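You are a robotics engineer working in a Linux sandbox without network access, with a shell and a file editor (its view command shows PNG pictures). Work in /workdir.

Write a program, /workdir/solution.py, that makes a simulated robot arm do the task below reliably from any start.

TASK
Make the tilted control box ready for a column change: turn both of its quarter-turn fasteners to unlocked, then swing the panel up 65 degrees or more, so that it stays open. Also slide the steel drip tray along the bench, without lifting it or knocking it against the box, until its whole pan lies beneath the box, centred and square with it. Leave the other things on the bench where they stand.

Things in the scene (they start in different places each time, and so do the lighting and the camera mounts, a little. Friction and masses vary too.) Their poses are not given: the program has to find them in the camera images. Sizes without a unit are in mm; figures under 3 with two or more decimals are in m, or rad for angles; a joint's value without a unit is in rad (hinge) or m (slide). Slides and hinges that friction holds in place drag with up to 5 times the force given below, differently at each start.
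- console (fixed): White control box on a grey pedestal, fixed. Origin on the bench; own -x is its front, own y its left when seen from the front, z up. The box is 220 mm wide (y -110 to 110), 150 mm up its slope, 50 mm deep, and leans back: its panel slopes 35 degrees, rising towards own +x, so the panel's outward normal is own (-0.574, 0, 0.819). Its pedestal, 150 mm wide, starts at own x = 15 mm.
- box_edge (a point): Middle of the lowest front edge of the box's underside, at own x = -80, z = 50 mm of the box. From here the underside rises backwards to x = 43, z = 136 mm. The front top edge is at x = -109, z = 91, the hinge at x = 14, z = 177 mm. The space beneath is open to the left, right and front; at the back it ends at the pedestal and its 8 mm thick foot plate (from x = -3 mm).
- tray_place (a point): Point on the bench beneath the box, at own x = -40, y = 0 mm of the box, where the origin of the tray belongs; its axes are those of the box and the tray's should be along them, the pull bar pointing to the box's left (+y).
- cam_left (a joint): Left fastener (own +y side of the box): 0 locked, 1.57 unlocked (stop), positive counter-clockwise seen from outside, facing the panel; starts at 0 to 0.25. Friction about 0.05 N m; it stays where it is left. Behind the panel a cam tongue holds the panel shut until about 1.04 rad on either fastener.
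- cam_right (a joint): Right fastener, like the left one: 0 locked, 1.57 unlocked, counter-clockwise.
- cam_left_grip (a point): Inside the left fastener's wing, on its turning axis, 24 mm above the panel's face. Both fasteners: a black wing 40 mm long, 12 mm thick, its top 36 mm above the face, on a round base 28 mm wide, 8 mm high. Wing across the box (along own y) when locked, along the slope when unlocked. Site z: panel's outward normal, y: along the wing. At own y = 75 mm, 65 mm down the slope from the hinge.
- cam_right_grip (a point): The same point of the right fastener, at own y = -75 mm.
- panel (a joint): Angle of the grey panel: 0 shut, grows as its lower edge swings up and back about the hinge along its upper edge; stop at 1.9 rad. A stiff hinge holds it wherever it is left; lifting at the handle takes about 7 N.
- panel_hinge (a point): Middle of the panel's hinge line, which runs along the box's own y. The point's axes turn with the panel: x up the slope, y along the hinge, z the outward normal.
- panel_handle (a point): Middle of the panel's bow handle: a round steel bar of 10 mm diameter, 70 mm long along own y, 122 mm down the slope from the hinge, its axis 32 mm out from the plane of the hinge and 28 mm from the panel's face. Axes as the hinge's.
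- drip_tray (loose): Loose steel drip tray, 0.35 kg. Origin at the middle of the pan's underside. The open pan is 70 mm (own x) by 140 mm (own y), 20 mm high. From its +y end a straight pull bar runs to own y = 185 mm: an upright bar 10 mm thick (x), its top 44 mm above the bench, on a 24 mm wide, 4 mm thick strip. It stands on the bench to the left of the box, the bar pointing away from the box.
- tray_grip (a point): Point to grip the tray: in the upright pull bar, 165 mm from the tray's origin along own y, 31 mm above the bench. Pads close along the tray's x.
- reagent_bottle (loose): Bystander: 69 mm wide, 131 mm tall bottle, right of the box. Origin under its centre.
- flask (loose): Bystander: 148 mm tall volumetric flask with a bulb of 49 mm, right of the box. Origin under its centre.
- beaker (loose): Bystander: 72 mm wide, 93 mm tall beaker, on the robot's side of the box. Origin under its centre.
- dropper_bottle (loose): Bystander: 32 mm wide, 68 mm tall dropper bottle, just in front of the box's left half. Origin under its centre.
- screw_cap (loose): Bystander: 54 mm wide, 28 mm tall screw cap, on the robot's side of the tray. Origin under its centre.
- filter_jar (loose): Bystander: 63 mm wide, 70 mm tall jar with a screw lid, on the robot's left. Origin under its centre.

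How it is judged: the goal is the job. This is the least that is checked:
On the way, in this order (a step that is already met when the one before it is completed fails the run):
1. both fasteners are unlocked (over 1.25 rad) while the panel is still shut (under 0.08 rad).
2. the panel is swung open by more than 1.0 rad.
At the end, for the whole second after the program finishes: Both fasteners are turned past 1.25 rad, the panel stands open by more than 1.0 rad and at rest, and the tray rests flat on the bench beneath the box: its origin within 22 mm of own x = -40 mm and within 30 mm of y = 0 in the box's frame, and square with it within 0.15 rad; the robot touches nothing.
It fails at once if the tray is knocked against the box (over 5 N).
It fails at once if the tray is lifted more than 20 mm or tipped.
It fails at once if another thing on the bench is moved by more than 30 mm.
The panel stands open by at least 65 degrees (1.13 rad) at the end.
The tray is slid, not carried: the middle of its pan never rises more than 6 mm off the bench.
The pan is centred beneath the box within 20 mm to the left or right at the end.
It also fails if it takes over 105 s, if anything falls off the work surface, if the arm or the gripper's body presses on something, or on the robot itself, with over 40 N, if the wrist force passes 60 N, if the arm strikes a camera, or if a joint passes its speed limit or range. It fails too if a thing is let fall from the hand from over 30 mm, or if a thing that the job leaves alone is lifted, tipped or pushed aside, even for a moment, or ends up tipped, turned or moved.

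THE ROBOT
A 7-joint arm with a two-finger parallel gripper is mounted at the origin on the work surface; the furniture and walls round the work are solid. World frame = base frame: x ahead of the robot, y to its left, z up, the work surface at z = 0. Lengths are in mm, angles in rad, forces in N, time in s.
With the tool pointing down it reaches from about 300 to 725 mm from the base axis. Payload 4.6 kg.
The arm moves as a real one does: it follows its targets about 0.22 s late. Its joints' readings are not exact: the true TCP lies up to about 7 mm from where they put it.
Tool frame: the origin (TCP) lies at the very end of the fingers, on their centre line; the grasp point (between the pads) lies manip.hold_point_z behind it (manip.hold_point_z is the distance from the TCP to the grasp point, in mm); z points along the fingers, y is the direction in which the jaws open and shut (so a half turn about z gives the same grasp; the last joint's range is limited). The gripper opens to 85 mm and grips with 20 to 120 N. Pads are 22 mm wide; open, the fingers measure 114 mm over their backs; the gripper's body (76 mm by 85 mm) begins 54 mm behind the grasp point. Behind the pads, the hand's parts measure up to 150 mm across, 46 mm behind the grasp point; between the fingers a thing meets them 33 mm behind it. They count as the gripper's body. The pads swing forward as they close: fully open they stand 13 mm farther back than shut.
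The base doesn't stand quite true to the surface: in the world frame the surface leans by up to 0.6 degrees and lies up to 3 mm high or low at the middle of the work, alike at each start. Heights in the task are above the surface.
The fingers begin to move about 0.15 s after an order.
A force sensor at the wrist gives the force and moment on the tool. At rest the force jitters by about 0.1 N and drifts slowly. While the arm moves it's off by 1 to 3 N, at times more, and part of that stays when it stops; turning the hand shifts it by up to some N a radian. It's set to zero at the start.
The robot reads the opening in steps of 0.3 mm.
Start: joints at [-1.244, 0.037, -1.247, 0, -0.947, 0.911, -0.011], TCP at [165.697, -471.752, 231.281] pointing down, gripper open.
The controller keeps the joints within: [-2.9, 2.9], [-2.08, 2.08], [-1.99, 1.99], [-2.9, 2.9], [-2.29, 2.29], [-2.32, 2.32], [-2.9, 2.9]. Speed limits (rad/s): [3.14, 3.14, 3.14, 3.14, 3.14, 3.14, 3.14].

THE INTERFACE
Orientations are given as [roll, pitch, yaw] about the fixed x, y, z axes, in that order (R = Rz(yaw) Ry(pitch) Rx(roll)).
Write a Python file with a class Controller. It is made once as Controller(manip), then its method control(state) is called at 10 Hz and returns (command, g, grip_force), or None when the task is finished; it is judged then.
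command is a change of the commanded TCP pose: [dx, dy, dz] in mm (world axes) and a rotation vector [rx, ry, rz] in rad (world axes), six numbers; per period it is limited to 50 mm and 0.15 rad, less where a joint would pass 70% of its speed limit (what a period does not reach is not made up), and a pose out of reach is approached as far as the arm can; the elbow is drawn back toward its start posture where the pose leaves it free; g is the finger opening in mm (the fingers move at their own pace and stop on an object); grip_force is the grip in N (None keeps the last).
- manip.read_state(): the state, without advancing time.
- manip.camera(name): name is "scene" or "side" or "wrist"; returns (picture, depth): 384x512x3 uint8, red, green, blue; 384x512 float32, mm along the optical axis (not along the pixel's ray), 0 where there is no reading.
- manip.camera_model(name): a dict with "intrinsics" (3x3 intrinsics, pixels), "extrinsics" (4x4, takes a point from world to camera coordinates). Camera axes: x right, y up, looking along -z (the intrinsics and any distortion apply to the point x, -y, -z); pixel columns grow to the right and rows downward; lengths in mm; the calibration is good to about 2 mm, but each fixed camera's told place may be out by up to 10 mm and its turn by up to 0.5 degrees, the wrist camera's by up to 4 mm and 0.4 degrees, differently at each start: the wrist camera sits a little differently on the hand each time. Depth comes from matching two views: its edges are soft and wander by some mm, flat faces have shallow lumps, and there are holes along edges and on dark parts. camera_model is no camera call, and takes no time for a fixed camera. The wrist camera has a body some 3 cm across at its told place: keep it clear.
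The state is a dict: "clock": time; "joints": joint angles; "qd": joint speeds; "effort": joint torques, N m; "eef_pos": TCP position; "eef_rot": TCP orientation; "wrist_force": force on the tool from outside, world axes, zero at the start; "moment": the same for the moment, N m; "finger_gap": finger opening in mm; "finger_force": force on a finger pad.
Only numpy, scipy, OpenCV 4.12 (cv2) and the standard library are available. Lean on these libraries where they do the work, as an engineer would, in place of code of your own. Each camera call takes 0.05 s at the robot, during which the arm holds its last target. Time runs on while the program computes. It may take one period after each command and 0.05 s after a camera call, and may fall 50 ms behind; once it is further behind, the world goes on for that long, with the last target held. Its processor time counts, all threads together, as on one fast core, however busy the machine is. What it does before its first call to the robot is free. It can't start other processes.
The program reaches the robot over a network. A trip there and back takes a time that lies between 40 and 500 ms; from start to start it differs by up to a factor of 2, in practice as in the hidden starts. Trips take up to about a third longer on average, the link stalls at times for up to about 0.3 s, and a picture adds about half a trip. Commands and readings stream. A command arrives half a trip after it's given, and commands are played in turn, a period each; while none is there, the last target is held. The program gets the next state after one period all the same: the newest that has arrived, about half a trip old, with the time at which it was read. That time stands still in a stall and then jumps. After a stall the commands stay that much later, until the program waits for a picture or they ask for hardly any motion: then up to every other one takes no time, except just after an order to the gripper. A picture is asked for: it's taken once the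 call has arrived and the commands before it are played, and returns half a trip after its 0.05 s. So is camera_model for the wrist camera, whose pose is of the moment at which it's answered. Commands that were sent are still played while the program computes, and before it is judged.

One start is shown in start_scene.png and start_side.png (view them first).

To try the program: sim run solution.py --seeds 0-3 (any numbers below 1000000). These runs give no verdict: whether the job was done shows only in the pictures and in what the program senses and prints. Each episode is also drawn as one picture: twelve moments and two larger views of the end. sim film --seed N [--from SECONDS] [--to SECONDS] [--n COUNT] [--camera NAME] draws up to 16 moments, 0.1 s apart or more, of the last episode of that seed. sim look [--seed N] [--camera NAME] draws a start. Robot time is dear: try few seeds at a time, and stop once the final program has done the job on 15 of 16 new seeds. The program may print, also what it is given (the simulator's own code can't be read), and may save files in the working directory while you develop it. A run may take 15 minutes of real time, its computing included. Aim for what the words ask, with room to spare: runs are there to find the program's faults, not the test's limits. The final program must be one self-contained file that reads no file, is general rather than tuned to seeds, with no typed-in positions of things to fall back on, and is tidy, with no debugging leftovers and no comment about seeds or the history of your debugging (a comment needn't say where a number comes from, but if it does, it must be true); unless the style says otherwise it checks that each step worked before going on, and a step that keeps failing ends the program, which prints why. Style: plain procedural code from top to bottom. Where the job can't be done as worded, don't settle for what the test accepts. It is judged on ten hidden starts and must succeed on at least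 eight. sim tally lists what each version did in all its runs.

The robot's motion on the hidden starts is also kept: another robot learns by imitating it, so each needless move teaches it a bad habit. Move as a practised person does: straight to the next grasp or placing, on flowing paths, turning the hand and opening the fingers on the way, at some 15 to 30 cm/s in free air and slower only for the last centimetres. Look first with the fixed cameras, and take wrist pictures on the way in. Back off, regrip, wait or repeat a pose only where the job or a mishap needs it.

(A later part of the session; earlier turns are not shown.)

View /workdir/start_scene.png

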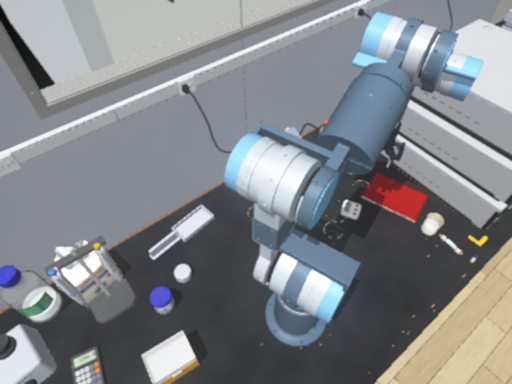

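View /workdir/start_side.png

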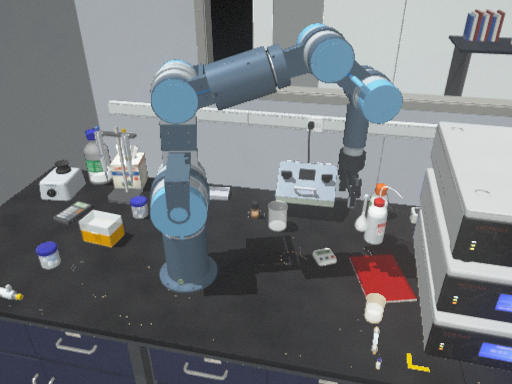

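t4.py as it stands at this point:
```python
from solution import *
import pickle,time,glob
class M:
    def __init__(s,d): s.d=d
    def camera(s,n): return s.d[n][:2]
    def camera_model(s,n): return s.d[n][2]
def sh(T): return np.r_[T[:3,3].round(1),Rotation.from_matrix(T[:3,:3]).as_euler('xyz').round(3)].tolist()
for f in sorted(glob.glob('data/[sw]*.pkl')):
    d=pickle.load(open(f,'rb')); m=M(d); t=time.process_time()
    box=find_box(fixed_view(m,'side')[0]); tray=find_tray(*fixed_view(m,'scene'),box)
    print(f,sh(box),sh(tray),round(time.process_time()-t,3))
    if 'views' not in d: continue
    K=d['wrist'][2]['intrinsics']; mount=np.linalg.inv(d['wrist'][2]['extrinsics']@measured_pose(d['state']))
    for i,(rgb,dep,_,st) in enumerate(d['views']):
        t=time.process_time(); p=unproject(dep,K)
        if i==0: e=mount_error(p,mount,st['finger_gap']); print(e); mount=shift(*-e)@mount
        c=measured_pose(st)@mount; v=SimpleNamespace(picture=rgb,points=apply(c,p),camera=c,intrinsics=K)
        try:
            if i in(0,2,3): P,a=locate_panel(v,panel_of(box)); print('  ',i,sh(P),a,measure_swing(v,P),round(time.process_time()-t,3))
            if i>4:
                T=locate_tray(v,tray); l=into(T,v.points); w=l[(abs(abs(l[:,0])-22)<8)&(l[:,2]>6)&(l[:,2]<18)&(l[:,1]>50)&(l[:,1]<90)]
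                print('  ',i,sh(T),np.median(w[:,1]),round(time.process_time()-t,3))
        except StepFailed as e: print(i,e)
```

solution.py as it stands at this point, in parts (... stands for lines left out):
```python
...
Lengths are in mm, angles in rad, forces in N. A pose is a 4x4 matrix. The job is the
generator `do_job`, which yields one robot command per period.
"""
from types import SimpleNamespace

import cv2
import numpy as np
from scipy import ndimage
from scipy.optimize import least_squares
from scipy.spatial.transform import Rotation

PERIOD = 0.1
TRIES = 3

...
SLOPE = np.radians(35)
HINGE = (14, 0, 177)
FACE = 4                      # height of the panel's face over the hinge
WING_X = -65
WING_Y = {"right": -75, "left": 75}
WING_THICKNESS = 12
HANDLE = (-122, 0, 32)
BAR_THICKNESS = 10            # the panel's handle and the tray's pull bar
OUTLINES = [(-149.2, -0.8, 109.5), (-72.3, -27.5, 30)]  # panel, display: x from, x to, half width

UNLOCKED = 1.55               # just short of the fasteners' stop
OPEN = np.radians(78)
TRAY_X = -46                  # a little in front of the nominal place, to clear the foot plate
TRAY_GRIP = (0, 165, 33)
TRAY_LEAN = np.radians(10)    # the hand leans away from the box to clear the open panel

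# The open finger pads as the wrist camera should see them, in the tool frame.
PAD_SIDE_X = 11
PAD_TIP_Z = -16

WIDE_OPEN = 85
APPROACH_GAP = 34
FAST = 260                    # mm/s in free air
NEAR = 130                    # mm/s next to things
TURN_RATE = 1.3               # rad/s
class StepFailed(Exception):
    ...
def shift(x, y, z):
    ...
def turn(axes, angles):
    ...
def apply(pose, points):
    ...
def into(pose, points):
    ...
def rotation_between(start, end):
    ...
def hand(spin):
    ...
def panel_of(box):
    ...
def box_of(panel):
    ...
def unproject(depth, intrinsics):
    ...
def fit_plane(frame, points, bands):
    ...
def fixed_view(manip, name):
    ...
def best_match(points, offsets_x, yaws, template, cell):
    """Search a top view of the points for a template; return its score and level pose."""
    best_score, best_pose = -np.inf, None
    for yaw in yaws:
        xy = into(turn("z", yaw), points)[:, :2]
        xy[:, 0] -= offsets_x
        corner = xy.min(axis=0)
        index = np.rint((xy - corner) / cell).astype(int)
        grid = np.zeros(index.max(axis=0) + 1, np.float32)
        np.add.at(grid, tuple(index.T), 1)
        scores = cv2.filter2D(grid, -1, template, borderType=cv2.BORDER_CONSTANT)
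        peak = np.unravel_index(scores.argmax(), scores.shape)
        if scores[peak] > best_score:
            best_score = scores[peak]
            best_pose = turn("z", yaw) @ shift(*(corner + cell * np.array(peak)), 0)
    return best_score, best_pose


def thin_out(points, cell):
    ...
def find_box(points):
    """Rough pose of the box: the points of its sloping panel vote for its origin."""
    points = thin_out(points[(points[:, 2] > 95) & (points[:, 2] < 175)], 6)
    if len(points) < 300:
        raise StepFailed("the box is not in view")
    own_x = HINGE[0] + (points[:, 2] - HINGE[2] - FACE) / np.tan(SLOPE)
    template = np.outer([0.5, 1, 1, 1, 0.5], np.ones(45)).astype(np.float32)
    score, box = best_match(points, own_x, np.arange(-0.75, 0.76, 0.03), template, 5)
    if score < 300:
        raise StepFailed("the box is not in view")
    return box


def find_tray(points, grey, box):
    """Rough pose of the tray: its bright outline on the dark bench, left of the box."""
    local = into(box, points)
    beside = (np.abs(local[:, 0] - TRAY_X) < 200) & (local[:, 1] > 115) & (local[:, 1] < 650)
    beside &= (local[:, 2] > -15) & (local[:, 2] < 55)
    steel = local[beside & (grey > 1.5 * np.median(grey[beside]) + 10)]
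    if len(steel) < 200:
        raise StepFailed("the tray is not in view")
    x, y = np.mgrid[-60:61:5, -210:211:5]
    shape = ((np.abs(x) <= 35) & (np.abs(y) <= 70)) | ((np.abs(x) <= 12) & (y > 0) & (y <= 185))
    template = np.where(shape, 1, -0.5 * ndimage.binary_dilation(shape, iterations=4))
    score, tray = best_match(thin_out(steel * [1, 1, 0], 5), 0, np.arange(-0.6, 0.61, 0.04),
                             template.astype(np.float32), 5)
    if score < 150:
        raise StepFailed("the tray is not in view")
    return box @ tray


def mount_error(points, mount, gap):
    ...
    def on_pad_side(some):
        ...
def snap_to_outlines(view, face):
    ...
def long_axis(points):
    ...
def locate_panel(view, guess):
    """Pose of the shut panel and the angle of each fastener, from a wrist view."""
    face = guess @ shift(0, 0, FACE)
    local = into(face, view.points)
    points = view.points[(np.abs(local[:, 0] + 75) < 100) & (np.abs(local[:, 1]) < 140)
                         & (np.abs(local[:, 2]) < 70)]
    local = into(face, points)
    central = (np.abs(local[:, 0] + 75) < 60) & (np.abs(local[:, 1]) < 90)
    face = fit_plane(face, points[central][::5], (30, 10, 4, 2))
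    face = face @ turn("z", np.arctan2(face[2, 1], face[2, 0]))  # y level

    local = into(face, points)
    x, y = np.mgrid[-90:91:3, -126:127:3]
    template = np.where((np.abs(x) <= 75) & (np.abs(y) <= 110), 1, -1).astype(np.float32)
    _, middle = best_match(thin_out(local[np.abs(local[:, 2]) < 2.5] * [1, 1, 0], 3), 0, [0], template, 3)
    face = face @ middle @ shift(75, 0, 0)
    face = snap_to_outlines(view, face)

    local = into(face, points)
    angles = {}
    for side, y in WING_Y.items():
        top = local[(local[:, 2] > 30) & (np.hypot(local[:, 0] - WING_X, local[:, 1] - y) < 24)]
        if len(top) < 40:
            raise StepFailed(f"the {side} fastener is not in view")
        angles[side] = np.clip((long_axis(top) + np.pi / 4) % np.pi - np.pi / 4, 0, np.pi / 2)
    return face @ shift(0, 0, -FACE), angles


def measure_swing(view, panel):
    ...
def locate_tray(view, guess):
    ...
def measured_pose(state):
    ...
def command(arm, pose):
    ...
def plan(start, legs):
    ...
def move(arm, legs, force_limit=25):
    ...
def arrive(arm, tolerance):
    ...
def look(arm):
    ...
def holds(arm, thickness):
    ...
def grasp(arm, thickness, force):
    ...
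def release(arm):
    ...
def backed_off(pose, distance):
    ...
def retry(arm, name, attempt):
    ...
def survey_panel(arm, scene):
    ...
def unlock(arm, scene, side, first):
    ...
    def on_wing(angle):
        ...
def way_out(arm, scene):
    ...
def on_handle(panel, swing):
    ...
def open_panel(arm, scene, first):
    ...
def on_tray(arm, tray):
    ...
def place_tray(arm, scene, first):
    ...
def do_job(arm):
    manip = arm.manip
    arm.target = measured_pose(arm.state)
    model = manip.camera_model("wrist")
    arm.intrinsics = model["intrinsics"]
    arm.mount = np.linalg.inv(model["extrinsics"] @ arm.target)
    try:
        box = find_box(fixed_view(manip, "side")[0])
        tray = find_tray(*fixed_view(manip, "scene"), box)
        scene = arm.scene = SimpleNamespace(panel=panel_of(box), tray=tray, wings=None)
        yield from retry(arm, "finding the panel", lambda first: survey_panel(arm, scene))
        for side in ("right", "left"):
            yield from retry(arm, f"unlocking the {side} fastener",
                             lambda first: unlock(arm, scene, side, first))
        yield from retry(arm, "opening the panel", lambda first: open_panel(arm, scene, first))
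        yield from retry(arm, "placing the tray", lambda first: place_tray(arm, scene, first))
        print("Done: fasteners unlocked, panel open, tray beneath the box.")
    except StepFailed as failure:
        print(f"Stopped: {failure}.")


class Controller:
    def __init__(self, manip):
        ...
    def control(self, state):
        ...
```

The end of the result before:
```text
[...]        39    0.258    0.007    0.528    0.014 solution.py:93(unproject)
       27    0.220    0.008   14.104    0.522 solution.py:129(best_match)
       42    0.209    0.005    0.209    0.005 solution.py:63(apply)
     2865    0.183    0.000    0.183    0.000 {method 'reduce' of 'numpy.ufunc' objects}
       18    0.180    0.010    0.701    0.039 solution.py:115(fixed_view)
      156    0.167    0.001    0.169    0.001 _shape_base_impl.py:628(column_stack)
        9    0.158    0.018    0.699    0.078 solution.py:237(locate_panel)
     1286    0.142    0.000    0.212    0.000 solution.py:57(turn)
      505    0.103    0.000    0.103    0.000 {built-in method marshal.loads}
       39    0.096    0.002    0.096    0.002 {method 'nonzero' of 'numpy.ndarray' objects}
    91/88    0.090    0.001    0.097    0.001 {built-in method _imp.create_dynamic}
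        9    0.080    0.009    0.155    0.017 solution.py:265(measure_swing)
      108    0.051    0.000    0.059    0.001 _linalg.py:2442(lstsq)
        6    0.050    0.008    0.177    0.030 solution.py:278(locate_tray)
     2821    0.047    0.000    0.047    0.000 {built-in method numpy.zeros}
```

```bash
cd /workdir; python3 - <<'E'
s=open('solution.py').read()
s=s.replace("scores = cv2.filter2D(grid, -1, template, borderType=cv2.BORDER_CONSTANT)",'scores = signal.fftconvolve(grid, template[::-1, ::-1].astype(np.float32), "same")')
s=s.replace("from scipy import ndimage","from scipy import ndimage, signal")
s=s.replace("end - 183","end - BAR_END").replace("TRAY_GRIP =","BAR_END = 185\nTRAY_GRIP =")
s=s.replace("np.ones(45)).astype(np.float32)","np.ones(45))").replace("1, -1).astype(np.float32)","1, -1)").replace("template.astype(np.float32), 5)","template, 5)")
s=s.replace("np.arange(-0.75, 0.76, 0.03)","np.arange(-0.6, 0.61, 0.04)")
open('solution.py','w').write(s)
E
OMP_NUM_THREADS=1 python3 t4.py | grep data
cat > wrap.py <<'E'

# ---- development wrapper
import pickle, os, time
_look, _grasp, _release = look, grasp, release
LOG=dict(ticks=[],views=[],marks=[])
def look(arm):
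    v=yield from _look(arm); LOG['marks'].append((len(LOG['ticks']),'look')); return v
def grasp(arm,*a):
    LOG['marks'].append((len(LOG['ticks']),'grasp')); yield from _grasp(arm,*a); LOG['marks'].append((len(LOG['ticks']),'held'))
def release(arm,*a):
    LOG['marks'].append((len(LOG['ticks']),'release')); yield from _release(arm,*a)
class Spy:
    def __init__(s,m): s.m=m; s.hold_point_z=m.hold_point_z; s.read_state=m.read_state; s.camera_model=m.camera_model
    def camera(s,n):
        r=s.m.camera(n); LOG['views'].append((n,*r,s.m.read_state(),None if n=='wrist' else s.m.camera_model(n))); return r
_C=Controller
class Controller(_C):
    def __init__(s,m):
        _C.__init__(s,Spy(m)); s.job=s.all(s.job)
    def all(s,job):
        yield from job
        a=s.arm; LOG['end']=a.state['clock']; print('job time',a.state['clock'])
        if INSPECT and hasattr(a,'scene'):
            LOG['marks'].append((len(LOG['ticks']),'inspect'))
            a.gap=85; box=box_of(a.scene.panel)
            for legs in ([(box@shift(-60,235,170)@turn('x',-.3)@hand(np.pi/2),200)],[(box@shift(-60,200,370)@hand(np.pi/2),250),(box@shift(-60,0,370)@hand(np.pi/2),250)]):
                yield from move(a,legs); yield from arrive(a,1.5); yield from _look(a)
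            a.manip.camera('side')
        LOG.update(scene=vars(getattr(a,'scene',a.manip)) if hasattr(a,'scene') else None,mount=a.mount,K=a.intrinsics)
        name='%s_%d'%(TAG,int(time.time()*100)%10**7); print('log',name)
        pickle.dump(LOG,open('/workdir/logs/%s.pkl'%name,'wb'))
    def control(s,st):
        c=_C.control(s,st); LOG['ticks'].append((st,s.arm.target.copy(),s.arm.gap)); return c
E
mkdir -p logs; cat > dev.sh <<'E'
# usage: dev.sh tag seeds inspect
(cat solution.py; echo "TAG='$1'; INSPECT=${3:-1}"; cat wrap.py) > dev.py; sim run dev.py --seeds $2
E
sed -i 's/scene = SimpleNamespace(panel=panel_of/scene = arm.scene = SimpleNamespace(panel=panel_of/; s/arm.scene = arm.scene/arm.scene/' solution.py; grep -n "arm.scene" solution.py; bash dev.sh a 0
```

```text
data/s0.pkl [494.4, -245.1, 0.0, 0.0, 0.0, 0.08] [458.5, 28.9, 0.0, 0.0, 0.0, -0.04] 0.266
data/s1.pkl [486.2, -314.2, 0.0, 0.0, 0.0, -0.04] [447.9, 31.0, 0.0, 0.0, 0.0, -0.12] 0.229
data/s2.pkl [484.6, -309.2, 0.0, 0.0, 0.0, -0.16] [461.5, 62.7, 0.0, 0.0, 0.0, 0.12] 0.259
data/s3.pkl [500.4, -295.3, 0.0, 0.0, 0.0, -0.12] [460.5, 61.0, 0.0, 0.0, 0.0, -0.16] 0.249
data/s4.pkl [504.3, -283.2, 0.0, 0.0, 0.0, -0.12] [455.4, 27.9, 0.0, 0.0, 0.0, -0.12] 0.236
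data/s5.pkl [497.1, -247.7, 0.0, 0.0, 0.0, -0.08] [450.6, 23.6, 0.0, 0.0, 0.0, -0.12] 0.257
data/w0.pkl [498.3, -235.4, 0.0, 0.0, 0.0, 0.08] [456.8, 27.5, 0.0, 0.0, 0.0, -0.04] 0.265
data/w1.pkl [489.7, -309.8, 0.0, 0.0, 0.0, -0.16] [462.5, 62.9, 0.0, 0.0, 0.0, 0.12] 0.273
data/w2.pkl [499.5, -296.2, 0.0, 0.0, 0.0, -0.12] [460.2, 62.7, 0.0, 0.0, 0.0, -0.16] 0.249
501:        scene = arm.scene = SimpleNamespace(panel=panel_of(box), tray=tray, wings=None)
seed 0: ran (34.71 s, 0.07 s of it while the program computed)
  peaks (forces smoothed over 0.04 s; joint_speed as a share of its limit): {'wrist_N': 44.89, 'joint_speed': 0.5}
  printed:
    opening the panel, try 1: the handle slipped from the fingers
    opening the panel, try 2: the fingers stopped at 7 mm, not 10 mm
    opening the panel, try 3: the handle slipped from the fingers
    Stopped: opening the panel failed 3 times.
    job time 26.85
    log a_2224169
seed 0 drawn, picture: /workdir/pics/film_10_0.png
1 run
```

View /workdir/pics/film_10_0.png

```bash
cd /workdir; cat > show.py <<'E'
import pickle,sys,glob
from solution import *
L=pickle.load(open(sorted(glob.glob('logs/'+sys.argv[1]+'*'))[-1],'rb')); P=L['scene']['panel']; mk=dict(L['marks'])
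a,b=(float(x) for x in sys.argv[2:4])
np.set_printoptions(suppress=True,linewidth=200,precision=1,floatmode='fixed')
F=P if len(sys.argv)<5 else box_of(P)
for i,(st,T,g) in enumerate(L['ticks']):
    if a<=st['clock']<=b:
        M=measured_pose(st)
        print('%.2f'%st['clock'],into(F,T[:3,3]),into(F,M[:3,3]),'rot%.2f'%np.linalg.norm(rotation_between(M,T)),'F',st['wrist_force']@F[:3,:3],'Mz%.2f'%(st['moment']@M[:3,2]),'g',g,'%.1f'%st['finger_gap'],'%.0f'%st['finger_force'],' '.join('%.2f'%q for q in st['joints'][[2,4,5,6]]),mk.get(i,''))
E
python3 show.py a 0 19
```

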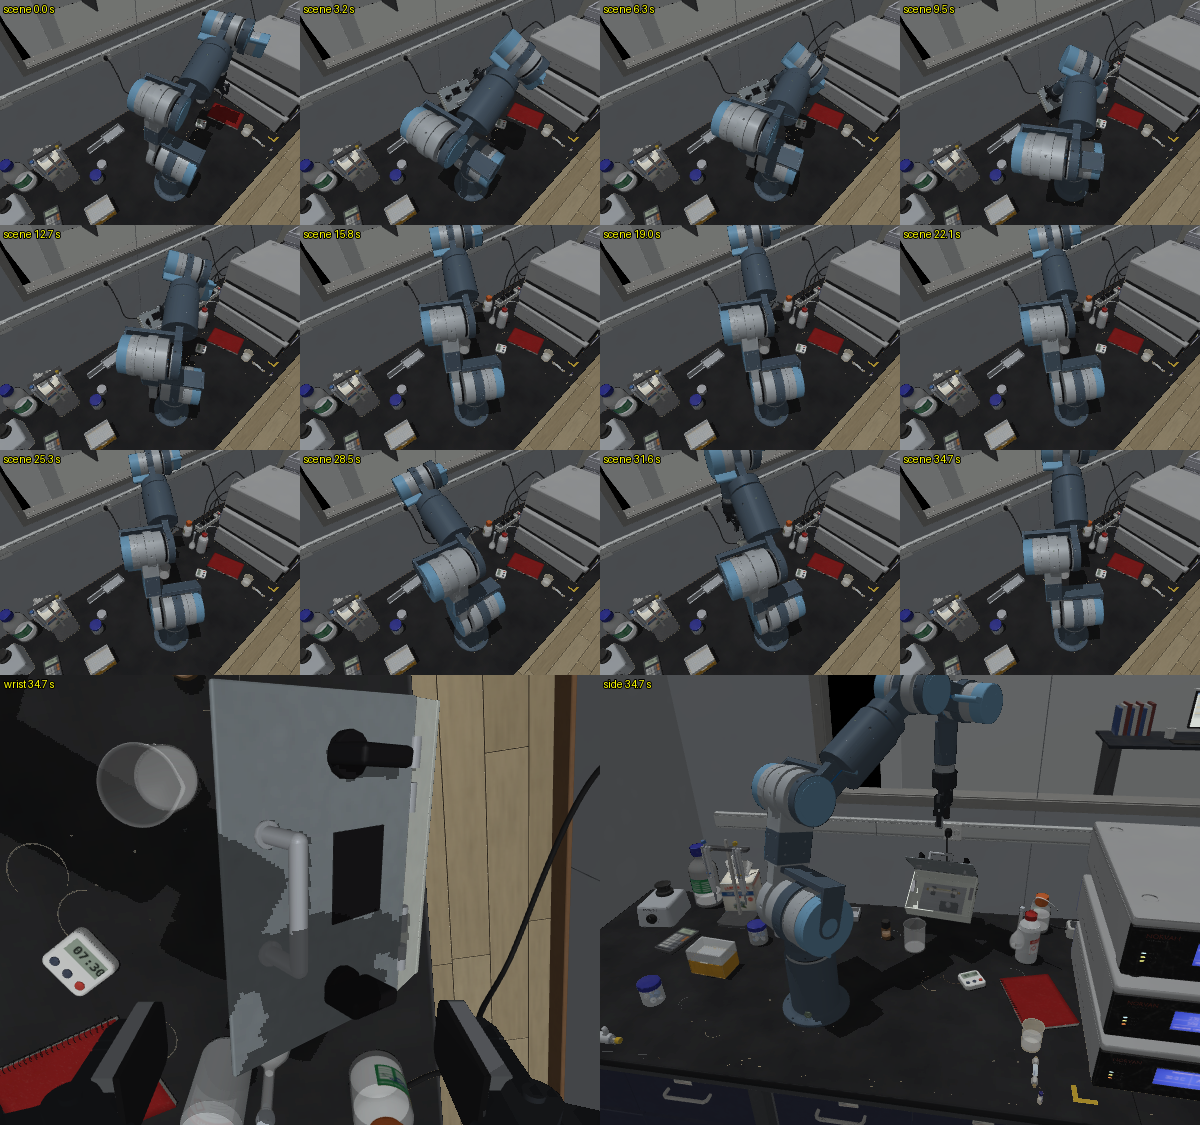

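```text
0.00 [-229.4 -203.9  226.9] [-233.7 -208.0  228.2] rot0.02 F [0.0 0.0 0.0] Mz0.00 g 85 85.4 0 -1.25 -0.95 0.91 -0.01 
0.84 [-220.7 -195.6  224.3] [-233.7 -208.1  228.2] rot0.06 F [-0.0 -0.1 -0.1] Mz0.01 g 85 85.4 0 -1.25 -0.95 0.91 -0.01 
0.94 [-207.7 -183.3  220.4] [-233.7 -208.1  228.2] rot0.13 F [-0.0 -0.3  0.1] Mz0.00 g 85 85.4 0 -1.25 -0.95 0.91 -0.01 
1.04 [-190.3 -166.8  215.2] [-233.5 -208.0  228.3] rot0.21 F [ 0.0 -0.1  0.2] Mz-0.01 g 85 85.4 0 -1.25 -0.95 0.91 -0.01 
1.16 [-172.9 -150.3  209.9] [-230.1 -205.5  227.5] rot0.29 F [-0.2 -0.5 -0.1] Mz0.01 g 85 84.9 0 -1.25 -0.95 0.91 0.00 
1.24 [-155.5 -133.9  204.7] [-225.1 -200.4  225.8] rot0.35 F [-0.7  0.1  0.2] Mz-0.01 g 85 84.9 0 -1.26 -0.95 0.90 0.02 
1.36 [-138.2 -117.4  199.5] [-214.2 -189.7  222.3] rot0.38 F [-0.7  0.8 -0.5] Mz0.00 g 85 84.9 0 -1.28 -0.96 0.89 0.05 
1.46 [-120.8 -100.9  194.2] [-200.5 -176.6  217.9] rot0.40 F [-0.2 -0.5 -0.7] Mz-0.00 g 85 84.9 0 -1.31 -0.98 0.87 0.09 
1.56 [-103.4  -84.4  189.0] [-184.8 -161.7  213.1] rot0.41 F [0.1 0.2 0.4] Mz-0.01 g 85 84.9 0 -1.35 -0.99 0.84 0.14 
1.65 [-90.4 -72.1 185.1] [-170.3 -148.0  208.8] rot0.40 F [1.6 0.6 0.6] Mz0.01 g 85 84.9 0 -1.40 -1.01 0.81 0.18 
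1.75 [-81.7 -63.8 182.5] [-154.9 -133.4  204.2] rot0.37 F [ 0.9  0.3 -0.4] Mz0.00 g 85 84.9 0 -1.45 -1.02 0.77 0.23 
1.85 [-77.3 -59.7 181.2] [-138.3 -117.6  199.3] rot0.31 F [ 1.6 -0.3 -0.9] Mz-0.00 g 85 84.9 0 -1.50 -1.04 0.73 0.28 
1.94 [-77.3 -59.7 181.2] [-122.5 -102.7  194.7] rot0.23 F [ 2.4 -0.2 -1.2] Mz-0.01 g 85 84.9 0 -1.56 -1.05 0.69 0.32 
2.06 [-77.3 -59.7 181.2] [-103.9  -85.4  189.4] rot0.14 F [ 2.4  0.0 -0.2] Mz0.01 g 85 84.9 0 -1.64 -1.07 0.64 0.38 
2.16 [-77.3 -59.7 181.2] [-91.6 -73.9 185.9] rot0.08 F [ 1.6 -0.0 -0.1] Mz0.00 g 85 84.9 0 -1.69 -1.09 0.61 0.41 
2.25 [-77.3 -59.7 181.2] [-83.8 -66.6 183.8] rot0.04 F [ 2.8 -0.1  0.1] Mz0.00 g 85 84.9 0 -1.72 -1.09 0.58 0.44 
2.36 [-76.7 -60.5 175.4] [-79.4 -62.4 182.4] rot0.01 F [ 2.1 -0.1 -0.2] Mz0.00 g 34 84.9 0 -1.74 -1.10 0.57 0.45 look
2.76 [-75.5 -62.0 163.8] [-77.3 -60.1 181.4] rot0.04 F [ 2.2 -0.5 -0.2] Mz-0.01 g 34 84.9 0 -1.76 -1.10 0.56 0.46 
2.87 [-73.6 -64.4 146.4] [-77.2 -60.0 181.3] rot0.07 F [ 2.2 -0.8  0.0] Mz0.01 g 34 84.9 0 -1.76 -1.10 0.56 0.46 
2.97 [-71.1 -67.5 123.2] [-77.2 -60.0 180.9] rot0.12 F [ 2.5 -0.6  0.6] Mz-0.01 g 34 84.9 0 -1.76 -1.10 0.56 0.46 
3.05 [-68.6 -70.5 100.2] [-76.6 -59.9 178.6] rot0.16 F [ 2.6 -0.8  0.6] Mz0.01 g 34 76.1 0 -1.76 -1.10 0.55 0.46 
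3.17 [-66.8 -72.8  80.1] [-75.5 -61.3 170.8] rot0.18 F [ 1.6 -0.6  0.4] Mz-0.01 g 34 59.8 0 -1.77 -1.09 0.54 0.44 
3.27 [-65.6 -74.3  62.8] [-74.4 -63.2 158.8] rot0.18 F [ 2.7 -0.4  0.8] Mz-0.00 g 34 44.9 0 -1.78 -1.07 0.52 0.42 
3.37 [-65.0 -75.0  48.4] [-72.5 -65.9 141.5] rot0.16 F [ 2.0 -1.3  0.3] Mz-0.00 g 34 34.2 0 -1.79 -1.05 0.50 0.39 
3.47 [-65.0 -75.0  36.7] [-70.3 -68.7 121.1] rot0.11 F [ 1.8 -0.4  0.0] Mz0.00 g 34 33.9 0 -1.81 -1.02 0.47 0.35 
3.57 [-65.0 -75.0  27.8] [-68.3 -71.2 100.4] rot0.07 F [ 1.9 -1.4 -0.3] Mz0.01 g 34 33.9 0 -1.82 -0.99 0.44 0.32 
3.66 [-65.0 -75.0  21.9] [-66.8 -73.0  82.7] rot0.04 F [ 0.9 -0.7 -0.4] Mz-0.00 g 34 33.9 0 -1.83 -0.97 0.42 0.29 
3.74 [-65.0 -75.0  19.0] [-65.8 -74.1  68.3] rot0.03 F [ 1.4 -0.8 -0.1] Mz0.00 g 34 33.9 0 -1.84 -0.95 0.40 0.27 
3.87 [-65.0 -75.0  19.0] [-65.0 -74.9  50.1] rot0.01 F [ 1.7 -0.0 -0.7] Mz-0.00 g 0 33.9 0 -1.85 -0.92 0.38 0.26 grasp
3.97 [-65.0 -75.0  19.0] [-64.8 -75.1  38.7] rot0.00 F [ 1.1 -0.2 -0.4] Mz0.00 g 0 33.9 0 -1.85 -0.91 0.36 0.25 
4.07 [-65.0 -75.0  19.0] [-64.8 -75.2  30.0] rot0.00 F [ 1.9 -0.3  0.4] Mz-0.00 g 0 33.9 0 -1.86 -0.90 0.35 0.25 
4.17 [-65.0 -75.0  19.0] [-64.8 -75.2  24.3] rot0.00 F [ 1.3 -0.7 -0.2] Mz0.00 g 0 33.9 0 -1.86 -0.89 0.34 0.25 
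4.26 [-65.0 -75.0  19.0] [-64.8 -75.2  21.6] rot0.00 F [ 1.8 -0.4 -0.3] Mz0.00 g 0 27.0 0 -1.86 -0.89 0.34 0.25 
4.37 [-65.0 -75.0  19.0] [-65.3 -75.3  20.2] rot0.03 F [-27.5  -5.6  32.8] Mz-0.17 g 0 11.5 33 -1.86 -0.88 0.34 0.25 held
4.45 [-65.0 -75.0  19.0] [-65.7 -75.5  20.1] rot0.08 F [-3.4  4.7 35.4] Mz-0.06 g 0 11.5 32 -1.86 -0.88 0.34 0.25 
4.56 [-65.0 -75.0  19.0] [-65.7 -75.5  20.1] rot0.17 F [-4.9  5.4 36.2] Mz-0.05 g 0 11.5 32 -1.86 -0.88 0.34 0.25 
4.67 [-65.0 -75.0  19.0] [-65.7 -75.5  20.1] rot0.29 F [-5.3  5.6 38.0] Mz0.02 g 0 11.5 32 -1.86 -0.88 0.34 0.25 
4.78 [-65.0 -75.0  19.0] [-65.7 -75.6  20.1] rot0.40 F [-6.4  6.9 39.2] Mz0.06 g 0 11.5 32 -1.86 -0.88 0.34 0.23 
4.87 [-65.0 -75.0  19.0] [-65.6 -75.6  20.1] rot0.49 F [-7.0  7.7 39.1] Mz0.07 g 0 11.5 32 -1.86 -0.88 0.34 0.20 
4.97 [-65.0 -75.0  19.0] [-65.6 -75.6  20.1] rot0.55 F [-6.4  9.2 40.9] Mz0.06 g 0 11.5 32 -1.86 -0.88 0.34 0.14 
5.07 [-65.0 -75.0  19.0] [-65.5 -75.5  20.1] rot0.59 F [-6.3  9.5 39.9] Mz0.08 g 0 11.5 32 -1.86 -0.88 0.34 0.05 
5.17 [-65.0 -75.0  19.0] [-65.4 -75.4  20.1] rot0.61 F [-6.9  9.0 40.4] Mz0.07 g 0 11.5 32 -1.86 -0.88 0.35 -0.06 
5.27 [-65.0 -75.0  19.0] [-65.3 -75.4  20.1] rot0.61 F [-5.6  9.9 40.4] Mz0.08 g 0 11.5 32 -1.86 -0.87 0.35 -0.17 
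5.33 [-65.0 -75.0  19.0] [-65.3 -75.3  20.1] rot0.65 F [-7.0 10.0 39.3] Mz0.08 g 0 11.5 32 -1.87 -0.87 0.35 -0.25 
5.47 [-65.0 -75.0  19.0] [-65.2 -75.2  20.1] rot0.57 F [-6.6 11.2 41.2] Mz0.08 g 0 11.5 32 -1.87 -0.87 0.35 -0.42 
5.56 [-65.0 -75.0  19.0] [-65.1 -75.1  20.1] rot0.52 F [-5.8 11.7 41.6] Mz0.09 g 0 11.5 32 -1.87 -0.87 0.36 -0.53 
5.67 [-65.0 -75.0  19.0] [-65.1 -75.0  20.1] rot0.40 F [-5.8 11.9 41.0] Mz0.07 g 0 11.5 32 -1.87 -0.86 0.36 -0.68 
5.77 [-65.0 -75.0  19.0] [-65.0 -74.9  20.1] rot0.29 F [-6.4 11.7 41.0] Mz0.07 g 34 11.5 32 -1.87 -0.86 0.36 -0.79 release
5.87 [-65.0 -75.0  19.0] [-65.0 -74.8  20.1] rot0.19 F [-6.7 11.7 41.7] Mz0.07 g 34 11.5 33 -1.87 -0.86 0.36 -0.89 
5.97 [-65.0 -75.0  19.0] [-65.0 -74.7  20.1] rot0.10 F [-6.2 12.3 42.4] Mz0.08 g 34 11.5 33 -1.87 -0.85 0.37 -0.97 
6.07 [-65.0 -75.0  19.0] [-65.0 -74.6  20.1] rot0.05 F [-7.1 12.7 42.7] Mz0.06 g 34 11.5 33 -1.87 -0.85 0.37 -1.03 
6.15 [-65.0 -75.0  22.1] [-64.9 -75.3  19.7] rot0.02 F [-3.7 -2.2  0.1] Mz-0.04 g 34 17.4 0 -1.87 -0.85 0.37 -1.05 
6.27 [-65.0 -75.0  28.3] [-65.0 -75.7  19.3] rot0.01 F [-3.9 -2.4  0.1] Mz-0.03 g 34 33.4 0 -1.88 -0.85 0.37 -1.07 
6.36 [-65.0 -75.0  37.7] [-65.1 -75.6  19.2] rot0.00 F [-3.9 -2.1 -0.1] Mz-0.03 g 34 33.9 0 -1.88 -0.85 0.37 -1.07 
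6.47 [-65.0 -74.5  49.7] [-64.9 -75.5  19.2] rot0.00 F [-3.8 -2.1  0.3] Mz-0.04 g 34 33.9 0 -1.88 -0.85 0.37 -1.08 
6.55 [-65.0 -70.7  58.6] [-64.8 -75.5  19.9] rot0.04 F [-3.9 -2.6 -0.2] Mz-0.04 g 34 33.9 0 -1.88 -0.85 0.37 -1.08 
6.67 [-65.0 -63.6  64.3] [-65.5 -74.7  23.7] rot0.10 F [-3.6 -2.1 -0.9] Mz-0.03 g 34 33.9 0 -1.88 -0.86 0.37 -1.08 
6.77 [-65.0 -53.1  67.0] [-65.3 -74.8  30.6] rot0.19 F [-4.0 -2.4 -0.6] Mz-0.05 g 34 33.9 0 -1.87 -0.87 0.38 -1.08 
6.87 [-65.0 -39.8  67.0] [-64.9 -74.7  40.0] rot0.32 F [-3.3 -2.3  0.4] Mz-0.03 g 34 33.9 0 -1.87 -0.88 0.39 -1.08 
6.97 [-65.0 -26.6  67.0] [-64.6 -72.9  49.6] rot0.42 F [-4.2 -2.3 -0.1] Mz-0.04 g 34 33.9 0 -1.87 -0.89 0.40 -1.06 
7.07 [-65.0 -13.3  67.0] [-63.2 -68.8  58.0] rot0.51 F [-3.5 -2.5  0.7] Mz-0.03 g 34 33.9 0 -1.87 -0.91 0.40 -1.01 
7.16 [-65.0  -0.0  67.0] [-63.3 -61.8  63.2] rot0.58 F [-2.6 -0.9  1.1] Mz-0.02 g 34 33.9 0 -1.88 -0.93 0.40 -0.94 
7.27 [-65.0  13.3  67.0] [-63.4 -51.1  66.3] rot0.61 F [-4.0 -1.2  0.4] Mz-0.03 g 34 33.9 0 -1.89 -0.95 0.39 -0.82 
7.36 [-65.0  26.6  67.0] [-63.5 -40.1  67.4] rot0.64 F [-2.2 -1.2  0.2] Mz-0.02 g 34 33.9 0 -1.91 -0.97 0.37 -0.70 
7.46 [-65.0  39.8  67.0] [-63.4 -27.3  67.9] rot0.65 F [-2.6  0.2  0.5] Mz-0.01 g 34 33.9 0 -1.92 -1.00 0.34 -0.56 
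7.56 [-65.0  53.1  67.0] [-63.4 -14.2  68.0] rot0.64 F [-1.8 -0.1 -0.5] Mz-0.01 g 34 33.9 0 -1.94 -1.03 0.31 -0.41 
7.67 [-65.0  63.6  64.3] [-63.4   0.1  68.0] rot0.60 F [-2.6 -0.2 -0.3] Mz-0.01 g 34 33.9 0 -1.95 -1.07 0.28 -0.24 
7.77 [-65.0  70.7  58.6] [-63.4  13.5  68.0] rot0.53 F [-1.1  0.2  0.5] Mz-0.00 g 34 33.9 0 -1.96 -1.11 0.24 -0.08 
7.84 [-65.0  74.5  49.7] [-63.4  23.5  67.9] rot0.47 F [0.1 0.3 0.1] Mz-0.00 g 34 33.9 0 -1.96 -1.15 0.21 0.04 
7.96 [-65.0  75.0  37.7] [-63.5  38.9  67.8] rot0.33 F [0.2 0.4 0.2] Mz-0.01 g 34 33.9 0 -1.97 -1.19 0.16 0.22 
8.07 [-65.0  75.0  28.3] [-63.7  51.9  66.5] rot0.21 F [0.4 0.9 0.6] Mz0.00 g 34 33.9 0 -1.97 -1.23 0.11 0.37 
8.17 [-65.0  75.0  22.1] [-63.8  61.4  63.2] rot0.12 F [ 0.8 -0.1  1.0] Mz0.01 g 34 33.9 0 -1.97 -1.26 0.07 0.49 
8.24 [-65.0  75.0  19.0] [-63.6  66.6  59.1] rot0.07 F [1.8 0.2 0.7] Mz0.00 g 34 33.9 0 -1.97 -1.28 0.04 0.55 
8.37 [-65.0  75.0  19.0] [-63.5  71.5  48.7] rot0.03 F [ 1.4 -0.9  0.2] Mz0.00 g 0 33.9 0 -1.97 -1.29 -0.01 0.61 grasp
8.47 [-65.0  75.0  19.0] [-63.6  73.3  39.2] rot0.01 F [ 1.5 -0.5  0.4] Mz-0.00 g 0 33.9 0 -1.98 -1.29 -0.04 0.64 
8.56 [-65.0  75.0  19.0] [-64.4  74.4  31.4] rot0.00 F [ 1.8 -0.4 -0.2] Mz-0.00 g 0 33.9 0 -1.98 -1.29 -0.06 0.65 
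8.66 [-65.0  75.0  19.0] [-64.6  74.6  25.2] rot0.00 F [ 1.6 -1.0 -0.7] Mz-0.01 g 0 33.9 0 -1.98 -1.29 -0.08 0.65 
8.77 [-65.0  75.0  19.0] [-64.7  74.8  21.6] rot0.00 F [ 2.0 -0.2 -0.5] Mz-0.00 g 0 25.6 0 -1.98 -1.28 -0.08 0.65 
8.85 [-65.0  75.0  19.0] [-64.5  74.8  20.5] rot0.03 F [13.1  3.9 11.7] Mz0.12 g 0 13.3 7 -1.98 -1.28 -0.09 0.65 held
8.97 [-65.0  75.0  19.0] [-63.7  74.9  20.3] rot0.09 F [ 3.7  3.5 37.0] Mz0.18 g 0 11.5 34 -1.98 -1.28 -0.09 0.65 
9.07 [-65.0  75.0  19.0] [-63.6  74.9  20.3] rot0.18 F [ 2.5  4.6 41.9] Mz0.17 g 0 11.5 35 -1.98 -1.28 -0.09 0.65 
9.15 [-65.0  75.0  19.0] [-63.6  74.9  20.3] rot0.31 F [ 2.1  4.8 43.2] Mz0.17 g 0 11.5 35 -1.98 -1.28 -0.09 0.65 
9.27 [-65.0  75.0  19.0] [-63.6  74.9  20.3] rot0.42 F [ 2.5  5.2 43.7] Mz0.18 g 0 11.5 35 -1.98 -1.28 -0.09 0.64 
9.37 [-65.0  75.0  19.0] [-63.6  74.9  20.3] rot0.52 F [ 2.9  5.6 43.7] Mz0.19 g 0 11.5 35 -1.98 -1.28 -0.09 0.60 
9.45 [-65.0  75.0  19.0] [-63.6  74.9  20.3] rot0.60 F [ 4.2  6.3 44.0] Mz0.21 g 0 11.5 35 -1.98 -1.28 -0.09 0.55 
9.57 [-65.0  75.0  19.0] [-63.5  74.9  20.3] rot0.63 F [ 6.4  7.1 42.9] Mz0.21 g 0 11.5 35 -1.98 -1.28 -0.09 0.44 
9.67 [-65.0  75.0  19.0] [-63.4  74.9  20.3] rot0.65 F [ 7.8  8.1 42.7] Mz0.23 g 0 11.5 35 -1.98 -1.28 -0.09 0.33 
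9.75 [-65.0  75.0  19.0] [-63.3  74.9  20.3] rot0.67 F [ 6.6  8.5 42.9] Mz0.22 g 0 11.5 35 -1.98 -1.28 -0.09 0.23 
9.87 [-65.0  75.0  19.0] [-63.2  75.0  20.3] rot0.65 F [ 5.4  9.8 43.2] Mz0.22 g 0 11.5 35 -1.98 -1.28 -0.09 0.08 
9.95 [-65.0  75.0  19.0] [-63.1  75.1  20.3] rot0.63 F [ 4.5 11.1 41.7] Mz0.22 g 0 11.5 35 -1.98 -1.28 -0.09 -0.03 
10.07 [-65.0  75.0  19.0] [-62.9  75.2  20.3] rot0.54 F [ 3.7 12.0 39.4] Mz0.23 g 0 11.5 35 -1.98 -1.28 -0.09 -0.19 
10.17 [-65.0  75.0  19.0] [-62.9  75.3  20.3] rot0.44 F [ 2.7 12.6 38.3] Mz0.23 g 0 11.5 34 -1.98 -1.28 -0.09 -0.32 
10.27 [-65.0  75.0  19.0] [-62.8  75.4  20.3] rot0.31 F [ 2.3 11.9 37.8] Mz0.21 g 34 11.5 34 -1.98 -1.28 -0.09 -0.44 release
10.35 [-65.0  75.0  19.0] [-62.8  75.5  20.3] rot0.22 F [ 2.7 11.4 37.6] Mz0.21 g 34 11.5 34 -1.98 -1.28 -0.09 -0.54 
10.46 [-65.0  75.0  19.0] [-62.8  75.6  20.3] rot0.12 F [ 2.6 12.1 37.9] Mz0.20 g 34 11.5 34 -1.98 -1.28 -0.09 -0.64 
10.57 [-65.0  75.0  19.0] [-62.8  75.7  20.3] rot0.05 F [ 2.5 11.6 38.4] Mz0.20 g 34 11.5 34 -1.98 -1.28 -0.09 -0.70 
10.67 [-65.0  75.0  22.2] [-63.6  75.4  19.7] rot0.02 F [-3.2 -2.0  0.1] Mz-0.03 g 28 19.8 0 -1.98 -1.28 -0.09 -0.73 
10.76 [-65.0  75.0  28.6] [-64.4  75.2  19.3] rot0.01 F [-3.8 -2.4  0.4] Mz-0.03 g 28 33.1 0 -1.98 -1.28 -0.09 -0.74 
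10.85 [-65.0  75.0  38.1] [-64.6  75.2  19.2] rot0.00 F [-3.9 -2.2  0.0] Mz-0.02 g 28 33.9 0 -1.98 -1.28 -0.09 -0.75 
10.97 [-65.2  74.7  50.1] [-64.7  74.9  19.2] rot0.01 F [-3.8 -1.9  0.1] Mz-0.03 g 28 33.9 0 -1.98 -1.28 -0.09 -0.75 
11.06 [-66.3  72.8  58.8] [-64.8  74.2  20.1] rot0.04 F [-3.4 -2.3 -0.5] Mz-0.03 g 28 28.3 0 -1.98 -1.28 -0.09 -0.76 
11.16 [-68.3  69.5  64.3] [-65.9  74.5  23.6] rot0.11 F [-4.5 -1.9 -0.2] Mz-0.03 g 28 28.0 0 -1.98 -1.29 -0.08 -0.76 
11.27 [-71.2  64.7  66.5] [-65.5  74.5  31.1] rot0.21 F [-3.8 -2.2  0.0] Mz-0.03 g 28 28.0 0 -1.97 -1.30 -0.07 -0.76 
11.37 [-74.8  58.8  66.1] [-65.2  74.3  40.5] rot0.33 F [-4.0 -2.4 -0.0] Mz-0.03 g 28 28.0 0 -1.97 -1.32 -0.06 -0.77 
11.47 [-78.4  52.9  65.8] [-65.6  73.4  49.9] rot0.44 F [-4.4 -2.3 -0.6] Mz-0.02 g 28 28.0 0 -1.95 -1.33 -0.04 -0.80 
11.57 [-82.0  47.0  65.5] [-66.6  71.4  57.6] rot0.53 F [-4.2 -2.0  0.6] Mz-0.03 g 28 28.0 0 -1.94 -1.34 -0.02 -0.85 
11.68 [-85.6  41.1  65.2] [-68.7  67.8  63.0] rot0.58 F [-3.6 -3.5  0.8] Mz-0.04 g 28 28.0 0 -1.91 -1.35 0.01 -0.94 
11.78 [-89.2  35.2  64.9] [-71.8  64.0  65.3] rot0.62 F [-4.0 -3.4  0.7] Mz-0.03 g 28 28.0 0 -1.88 -1.34 0.04 -1.05 
11.87 [-92.8  29.3  64.6] [-74.2  59.4  66.0] rot0.65 F [-4.9 -4.0  1.1] Mz-0.04 g 28 28.0 0 -1.85 -1.34 0.08 -1.15 
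11.97 [-96.4  23.4  64.3] [-77.8  53.7  66.2] rot0.66 F [-4.4 -3.9 -0.1] Mz-0.05 g 28 28.0 0 -1.82 -1.33 0.11 -1.28 
12.07 [-100.0   17.5   63.9] [-81.6  47.4  66.2] rot0.66 F [-4.3 -4.8  0.2] Mz-0.06 g 28 28.0 0 -1.78 -1.31 0.15 -1.40 
12.17 [-103.6   11.6   63.6] [-85.3  41.4  66.0] rot0.65 F [-4.8 -5.4  0.0] Mz-0.06 g 28 28.0 0 -1.75 -1.30 0.18 -1.52 
12.26 [-107.3    6.5   61.8] [-88.8  36.0  65.7] rot0.64 F [-4.3 -4.6  0.8] Mz-0.07 g 28 28.0 0 -1.72 -1.28 0.21 -1.62 
12.38 [-111.2    2.9   57.0] [-93.1  29.1  65.3] rot0.56 F [-4.7 -6.1  0.2] Mz-0.07 g 28 28.0 0 -1.69 -1.26 0.25 -1.75 
12.47 [-115.3    0.7   49.3] [-96.5  23.6  65.0] rot0.48 F [-4.1 -5.8  1.6] Mz-0.08 g 28 28.0 0 -1.67 -1.25 0.27 -1.85 
12.55 [-119.6   -0.0   38.7] [-99.7  18.7  64.7] rot0.38 F [-3.3 -6.5  1.6] Mz-0.07 g 28 28.0 0 -1.65 -1.24 0.29 -1.94 
12.67 [-122.8   -0.0   29.7] [-104.0   12.0   63.5] rot0.25 F [-3.7 -8.3  1.3] Mz-0.09 g 28 28.0 0 -1.64 -1.22 0.31 -2.05 
12.77 [-125.0   -0.0   23.7] [-107.8    7.1   60.8] rot0.15 F [-2.9 -8.3  1.5] Mz-0.07 g 28 28.0 0 -1.63 -1.20 0.32 -2.13 
12.87 [-126.1    0.0   20.7] [-110.7    3.2   56.1] rot0.08 F [-2.6 -8.5  1.4] Mz-0.08 g 28 28.0 0 -1.63 -1.19 0.33 -2.18 
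12.97 [-126.1    0.0   20.7] [-114.9    1.4   48.6] rot0.04 F [-1.6 -8.5  1.4] Mz-0.09 g 0 28.0 0 -1.64 -1.17 0.33 -2.22 grasp
13.06 [-126.1    0.0   20.7] [-118.3    0.4   40.2] rot0.02 F [-2.2 -8.4  0.9] Mz-0.08 g 0 28.0 0 -1.66 -1.15 0.32 -2.23 
13.16 [-126.1    0.0   20.7] [-121.5    0.2   32.1] rot0.01 F [-1.9 -8.5  0.7] Mz-0.09 g 0 28.0 0 -1.67 -1.14 0.32 -2.24 
13.26 [-126.1    0.0   20.7] [-123.8    0.1   26.3] rot0.00 F [-2.4 -8.3  0.5] Mz-0.09 g 0 28.0 0 -1.68 -1.12 0.31 -2.24 
13.37 [-126.1    0.0   20.7] [-124.7   -0.3   23.0] rot0.00 F [-2.2 -8.4  0.7] Mz-0.08 g 0 19.8 0 -1.69 -1.11 0.32 -2.24 
13.47 [-125.5   -0.0   22.9] [-125.3   -0.3   22.0] rot0.01 F [ 0.3 -4.3 23.5] Mz-0.14 g 0 7.7 70 -1.70 -1.10 0.32 -2.24 held
13.55 [-124.3    0.0   27.2] [-125.3   -0.3   21.9] rot0.02 F [ 1.5 -5.3 27.2] Mz-0.10 g 0 7.7 71 -1.70 -1.10 0.32 -2.24 
13.64 [-122.2    0.0   33.5] [-125.3   -0.3   21.9] rot0.04 F [ 1.7 -4.6 30.3] Mz-0.13 g 0 7.7 71 -1.70 -1.09 0.33 -2.24 
13.78 [-119.0   -0.0   41.9] [-125.3   -0.3   22.0] rot0.07 F [-0.0 -5.7 25.0] Mz-0.13 g 0 7.7 70 -1.70 -1.09 0.34 -2.24 
13.87 [-115.3    0.0   50.0] [-125.3   -0.2   22.2] rot0.10 F [ -2.2 -10.2   0.6] Mz-0.11 g 0 7.7 68 -1.70 -1.08 0.34 -2.24 
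13.96 [-111.0   -0.0   57.8] [-125.0   -0.2   23.6] rot0.12 F [ -2.6 -13.7  -9.1] Mz-0.11 g 0 7.7 68 -1.70 -1.08 0.36 -2.23 
14.05 [-106.2   -0.0   65.3] [-124.0   -0.2   27.4] rot0.14 F [ -3.5 -13.7 -10.4] Mz-0.11 g 0 7.7 68 -1.68 -1.08 0.38 -2.22 
14.17 [-100.9   -0.0   72.4] [-121.9   -0.2   34.5] rot0.14 F [ -4.1 -13.5 -11.2] Mz-0.12 g 0 7.7 68 -1.64 -1.07 0.42 -2.20 
14.26 [-95.1  -0.0  79.1] [-119.4   -0.2   41.2] rot0.15 F [ -5.5 -14.4 -13.2] Mz-0.12 g 0 7.7 68 -1.61 -1.07 0.45 -2.19 
14.37 [-88.8  -0.0  85.4] [-115.8   -0.3   49.4] rot0.15 F [ -6.7 -14.4 -13.7] Mz-0.12 g 0 7.7 68 -1.57 -1.07 0.50 -2.17 
14.45 [-82.0   0.0  91.3] [-112.5   -0.3   55.8] rot0.15 F [ -7.7 -14.4 -14.0] Mz-0.14 g 0 7.7 68 -1.53 -1.07 0.54 -2.15 
14.57 [-74.9  -0.0  96.6] [-107.1   -0.3   64.5] rot0.15 F [ -8.0 -14.9 -13.2] Mz-0.15 g 0 7.7 68 -1.47 -1.06 0.59 -2.13 
14.67 [-67.4  -0.0 101.4] [-101.9   -0.4   71.6] rot0.15 F [ -9.1 -14.6 -12.5] Mz-0.16 g 0 7.7 68 -1.43 -1.06 0.64 -2.11 
14.77 [-59.6  -0.0 105.6] [-96.3  -0.4  78.4] rot0.15 F [ -9.6 -14.0 -11.2] Mz-0.17 g 0 7.7 68 -1.37 -1.05 0.69 -2.10 
14.87 [-51.4  -0.0 109.3] [-90.2  -0.4  84.7] rot0.15 F [-12.4 -14.8 -11.5] Mz-0.18 g 0 7.5 68 -1.32 -1.04 0.74 -2.08 
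14.97 [-43.1  -0.0 112.3] [-83.7  -0.5  90.6] rot0.15 F [-12.5 -14.5  -9.1] Mz-0.18 g 0 7.5 68 -1.27 -1.04 0.79 -2.07 
15.06 [-34.5  -0.0 114.8] [-77.3  -0.5  95.7] rot0.15 F [-13.7 -14.1  -7.7] Mz-0.20 g 0 7.5 68 -1.22 -1.03 0.84 -2.06 
15.16 [-25.8  -0.0 116.6] [-70.0  -0.5 100.7] rot0.15 F [-15.5 -14.0  -5.8] Mz-0.21 g 0 7.5 68 -1.16 -1.01 0.90 -2.05 
15.27 [-17.0  -0.0 117.8] [-61.8  -0.6 105.5] rot0.14 F [-16.1 -14.3  -3.8] Mz-0.22 g 0 7.5 68 -1.09 -1.00 0.96 -2.04 
15.36 [-10.3  -0.0 118.4] [-54.5  -0.6 109.1] rot0.14 F [-16.8 -14.7  -1.1] Mz-0.24 g 0 7.5 68 -1.03 -0.98 1.02 -2.03 
15.45 [ -5.9  -0.0 118.7] [-47.0  -0.7 112.2] rot0.13 F [-17.0 -13.4   1.9] Mz-0.23 g 0 7.5 68 -0.97 -0.96 1.08 -2.02 
15.57 [ -3.6  -0.0 118.7] [-36.4  -0.7 115.7] rot0.09 F [-17.5 -14.3   7.2] Mz-0.25 g 0 7.5 68 -0.89 -0.94 1.16 -2.02 
15.67 [ -3.6  -0.0 118.7] [-28.6  -0.8 117.7] rot0.07 F [-17.5 -12.9   9.2] Mz-0.26 g 0 7.5 68 -0.83 -0.91 1.22 -2.01 
15.78 [ -3.6  -0.0 118.7] [-20.2  -0.8 119.1] rot0.04 F [-16.0 -12.8  14.0] Mz-0.27 g 0 7.5 69 -0.76 -0.89 1.29 -2.01 
15.87 [ -3.6  -0.0 118.7] [-14.6  -0.8 119.8] rot0.02 F [-16.5 -13.2  14.2] Mz-0.28 g 0 7.5 68 -0.72 -0.86 1.33 -2.00 
15.97 [ -3.6  -0.0 118.7] [-10.3  -0.8 120.1] rot0.01 F [-16.0 -14.2  15.1] Mz-0.28 g 0 7.5 68 -0.68 -0.85 1.37 -2.00 
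16.06 [ -3.6  -0.0 118.7] [ -8.2  -0.8 120.3] rot0.00 F [-15.4 -15.8  14.5] Mz-0.30 g 34 7.5 68 -0.67 -0.83 1.39 -2.00 release
16.17 [ -3.6  -0.0 118.7] [ -7.0  -0.8 120.3] rot0.01 F [-15.5 -16.4  13.7] Mz-0.29 g 34 7.5 68 -0.66 -0.83 1.40 -2.00 
16.27 [ -3.6  -0.0 118.7] [ -6.6  -0.8 120.3] rot0.01 F [-15.6 -16.7  12.8] Mz-0.31 g 34 7.5 68 -0.66 -0.82 1.41 -2.00 
16.37 [ -3.6  -0.0 118.7] [ -5.9  -0.8 120.4] rot0.01 F [-15.0 -14.8  11.3] Mz-0.30 g 34 7.5 68 -0.66 -0.82 1.41 -2.00 
16.40 [ -3.6  -0.0 118.7] [ -5.8  -0.8 120.4] rot0.01 F [-15.5 -15.0  12.6] Mz-0.29 g 34 7.5 68 -0.66 -0.82 1.41 -2.00 
16.54 [ -1.2   0.0 120.5] [ -3.6  -0.9 118.6] rot0.00 F [-1.7 -8.6  1.9] Mz-0.09 g 34 27.0 0 -0.66 -0.81 1.41 -2.00 
16.67 [  3.5   0.0 124.2] [ -3.5  -0.4 118.7] rot0.00 F [-1.7 -8.3  2.1] Mz-0.10 g 34 33.9 0 -0.66 -0.80 1.42 -2.00 
16.76 [ 10.7  -0.0 129.6] [ -3.5  -0.3 118.8] rot0.00 F [-1.8 -8.3  2.1] Mz-0.08 g 34 33.9 0 -0.67 -0.80 1.42 -2.00 
16.87 [ 20.3   0.0 136.9] [ -3.4  -0.2 118.9] rot0.00 F [-1.8 -8.3  1.8] Mz-0.09 g 34 33.9 0 -0.67 -0.80 1.42 -2.00 
16.97 [ 29.8   0.0 144.1] [ -2.9  -0.0 119.6] rot0.00 F [-2.2 -8.8  1.8] Mz-0.09 g 34 33.9 0 -0.67 -0.80 1.43 -2.00 
17.06 [ 37.0   0.0 149.6] [ -0.4   0.1 121.5] rot0.00 F [-1.6 -8.7  2.0] Mz-0.08 g 34 33.9 0 -0.66 -0.79 1.44 -2.00 
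17.17 [ 41.8   0.0 153.2] [  4.8   0.3 125.2] rot0.00 F [-1.8 -8.3  2.2] Mz-0.08 g 34 33.9 0 -0.63 -0.78 1.46 -2.00 
17.27 [ 44.1   0.0 155.0] [ 11.9   0.1 130.4] rot0.00 F [-1.8 -8.6  2.1] Mz-0.09 g 34 33.9 0 -0.60 -0.76 1.49 -2.00 
17.35 [ 44.1   0.0 155.0] [ 18.9   0.0 135.6] rot0.00 F [-2.1 -8.6  1.5] Mz-0.09 g 34 33.9 0 -0.57 -0.75 1.53 -2.00 
17.47 [ 44.1   0.0 155.0] [ 28.6  -0.1 142.8] rot0.00 F [-1.5 -8.5  1.6] Mz-0.10 g 34 33.9 0 -0.52 -0.72 1.57 -2.01 
17.55 [ 44.1   0.0 155.0] [ 34.4  -0.1 147.1] rot0.00 F [-2.0 -7.9  1.4] Mz-0.10 g 34 33.9 0 -0.49 -0.71 1.61 -2.01 
17.65 [ 44.1   0.0 155.0] [ 39.5  -0.1 151.1] rot0.00 F [-1.8 -8.1  1.7] Mz-0.09 g 34 33.9 0 -0.47 -0.69 1.63 -2.01 
17.77 [ 39.5   0.0 152.7] [ 42.6  -0.1 153.6] rot0.00 F [-2.0 -8.5  2.1] Mz-0.09 g 28 33.9 0 -0.45 -0.68 1.65 -2.01 look
18.22 [ 32.8  -0.0 148.7] [ 44.4  -0.2 155.0] rot0.01 F [-1.6 -8.5  1.9] Mz-0.09 g 28 33.9 0 -0.45 -0.66 1.67 -2.01 
18.32 [ 23.9  -0.0 143.0] [ 44.4  -0.1 155.1] rot0.01 F [-1.6 -8.6  1.9] Mz-0.10 g 28 33.9 0 -0.45 -0.66 1.67 -2.01 
18.38 [ 12.8  -0.0 135.6] [ 44.2  -0.0 155.2] rot0.02 F [-1.3 -8.2  2.2] Mz-0.09 g 28 33.9 0 -0.45 -0.66 1.67 -2.01 
18.52 [  4.2  -0.0 128.9] [ 41.5  -0.4 153.5] rot0.01 F [-1.6 -8.6  2.3] Mz-0.08 g 28 28.0 0 -0.48 -0.66 1.65 -2.01 
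18.62 [ -2.3  -0.0 123.8] [ 37.2  -0.1 151.4] rot0.01 F [-1.9 -8.1  2.2] Mz-0.09 g 28 28.0 0 -0.50 -0.68 1.63 -2.01 
18.72 [ -6.6   0.0 120.4] [ 33.4  -0.2 148.9] rot0.01 F [-1.1 -8.3  2.2] Mz-0.09 g 28 28.0 0 -0.53 -0.69 1.61 -2.01 
18.82 [ -8.7  -0.0 118.7] [ 27.0  -0.4 144.7] rot0.01 F [-1.5 -7.3  2.5] Mz-0.09 g 28 28.0 0 -0.57 -0.70 1.57 -2.01 
18.92 [ -8.7  -0.0 118.7] [ 18.4  -0.3 139.0] rot0.00 F [-1.4 -8.1  1.8] Mz-0.10 g 0 28.0 0 -0.62 -0.72 1.53 -2.00 grasp
19.00 [ -8.7  -0.0 118.7] [ 11.3  -0.3 133.9] rot0.00 F [-2.0 -9.3  1.9] Mz-0.08 g 0 28.0 0 -0.66 -0.73 1.49 -2.00
```

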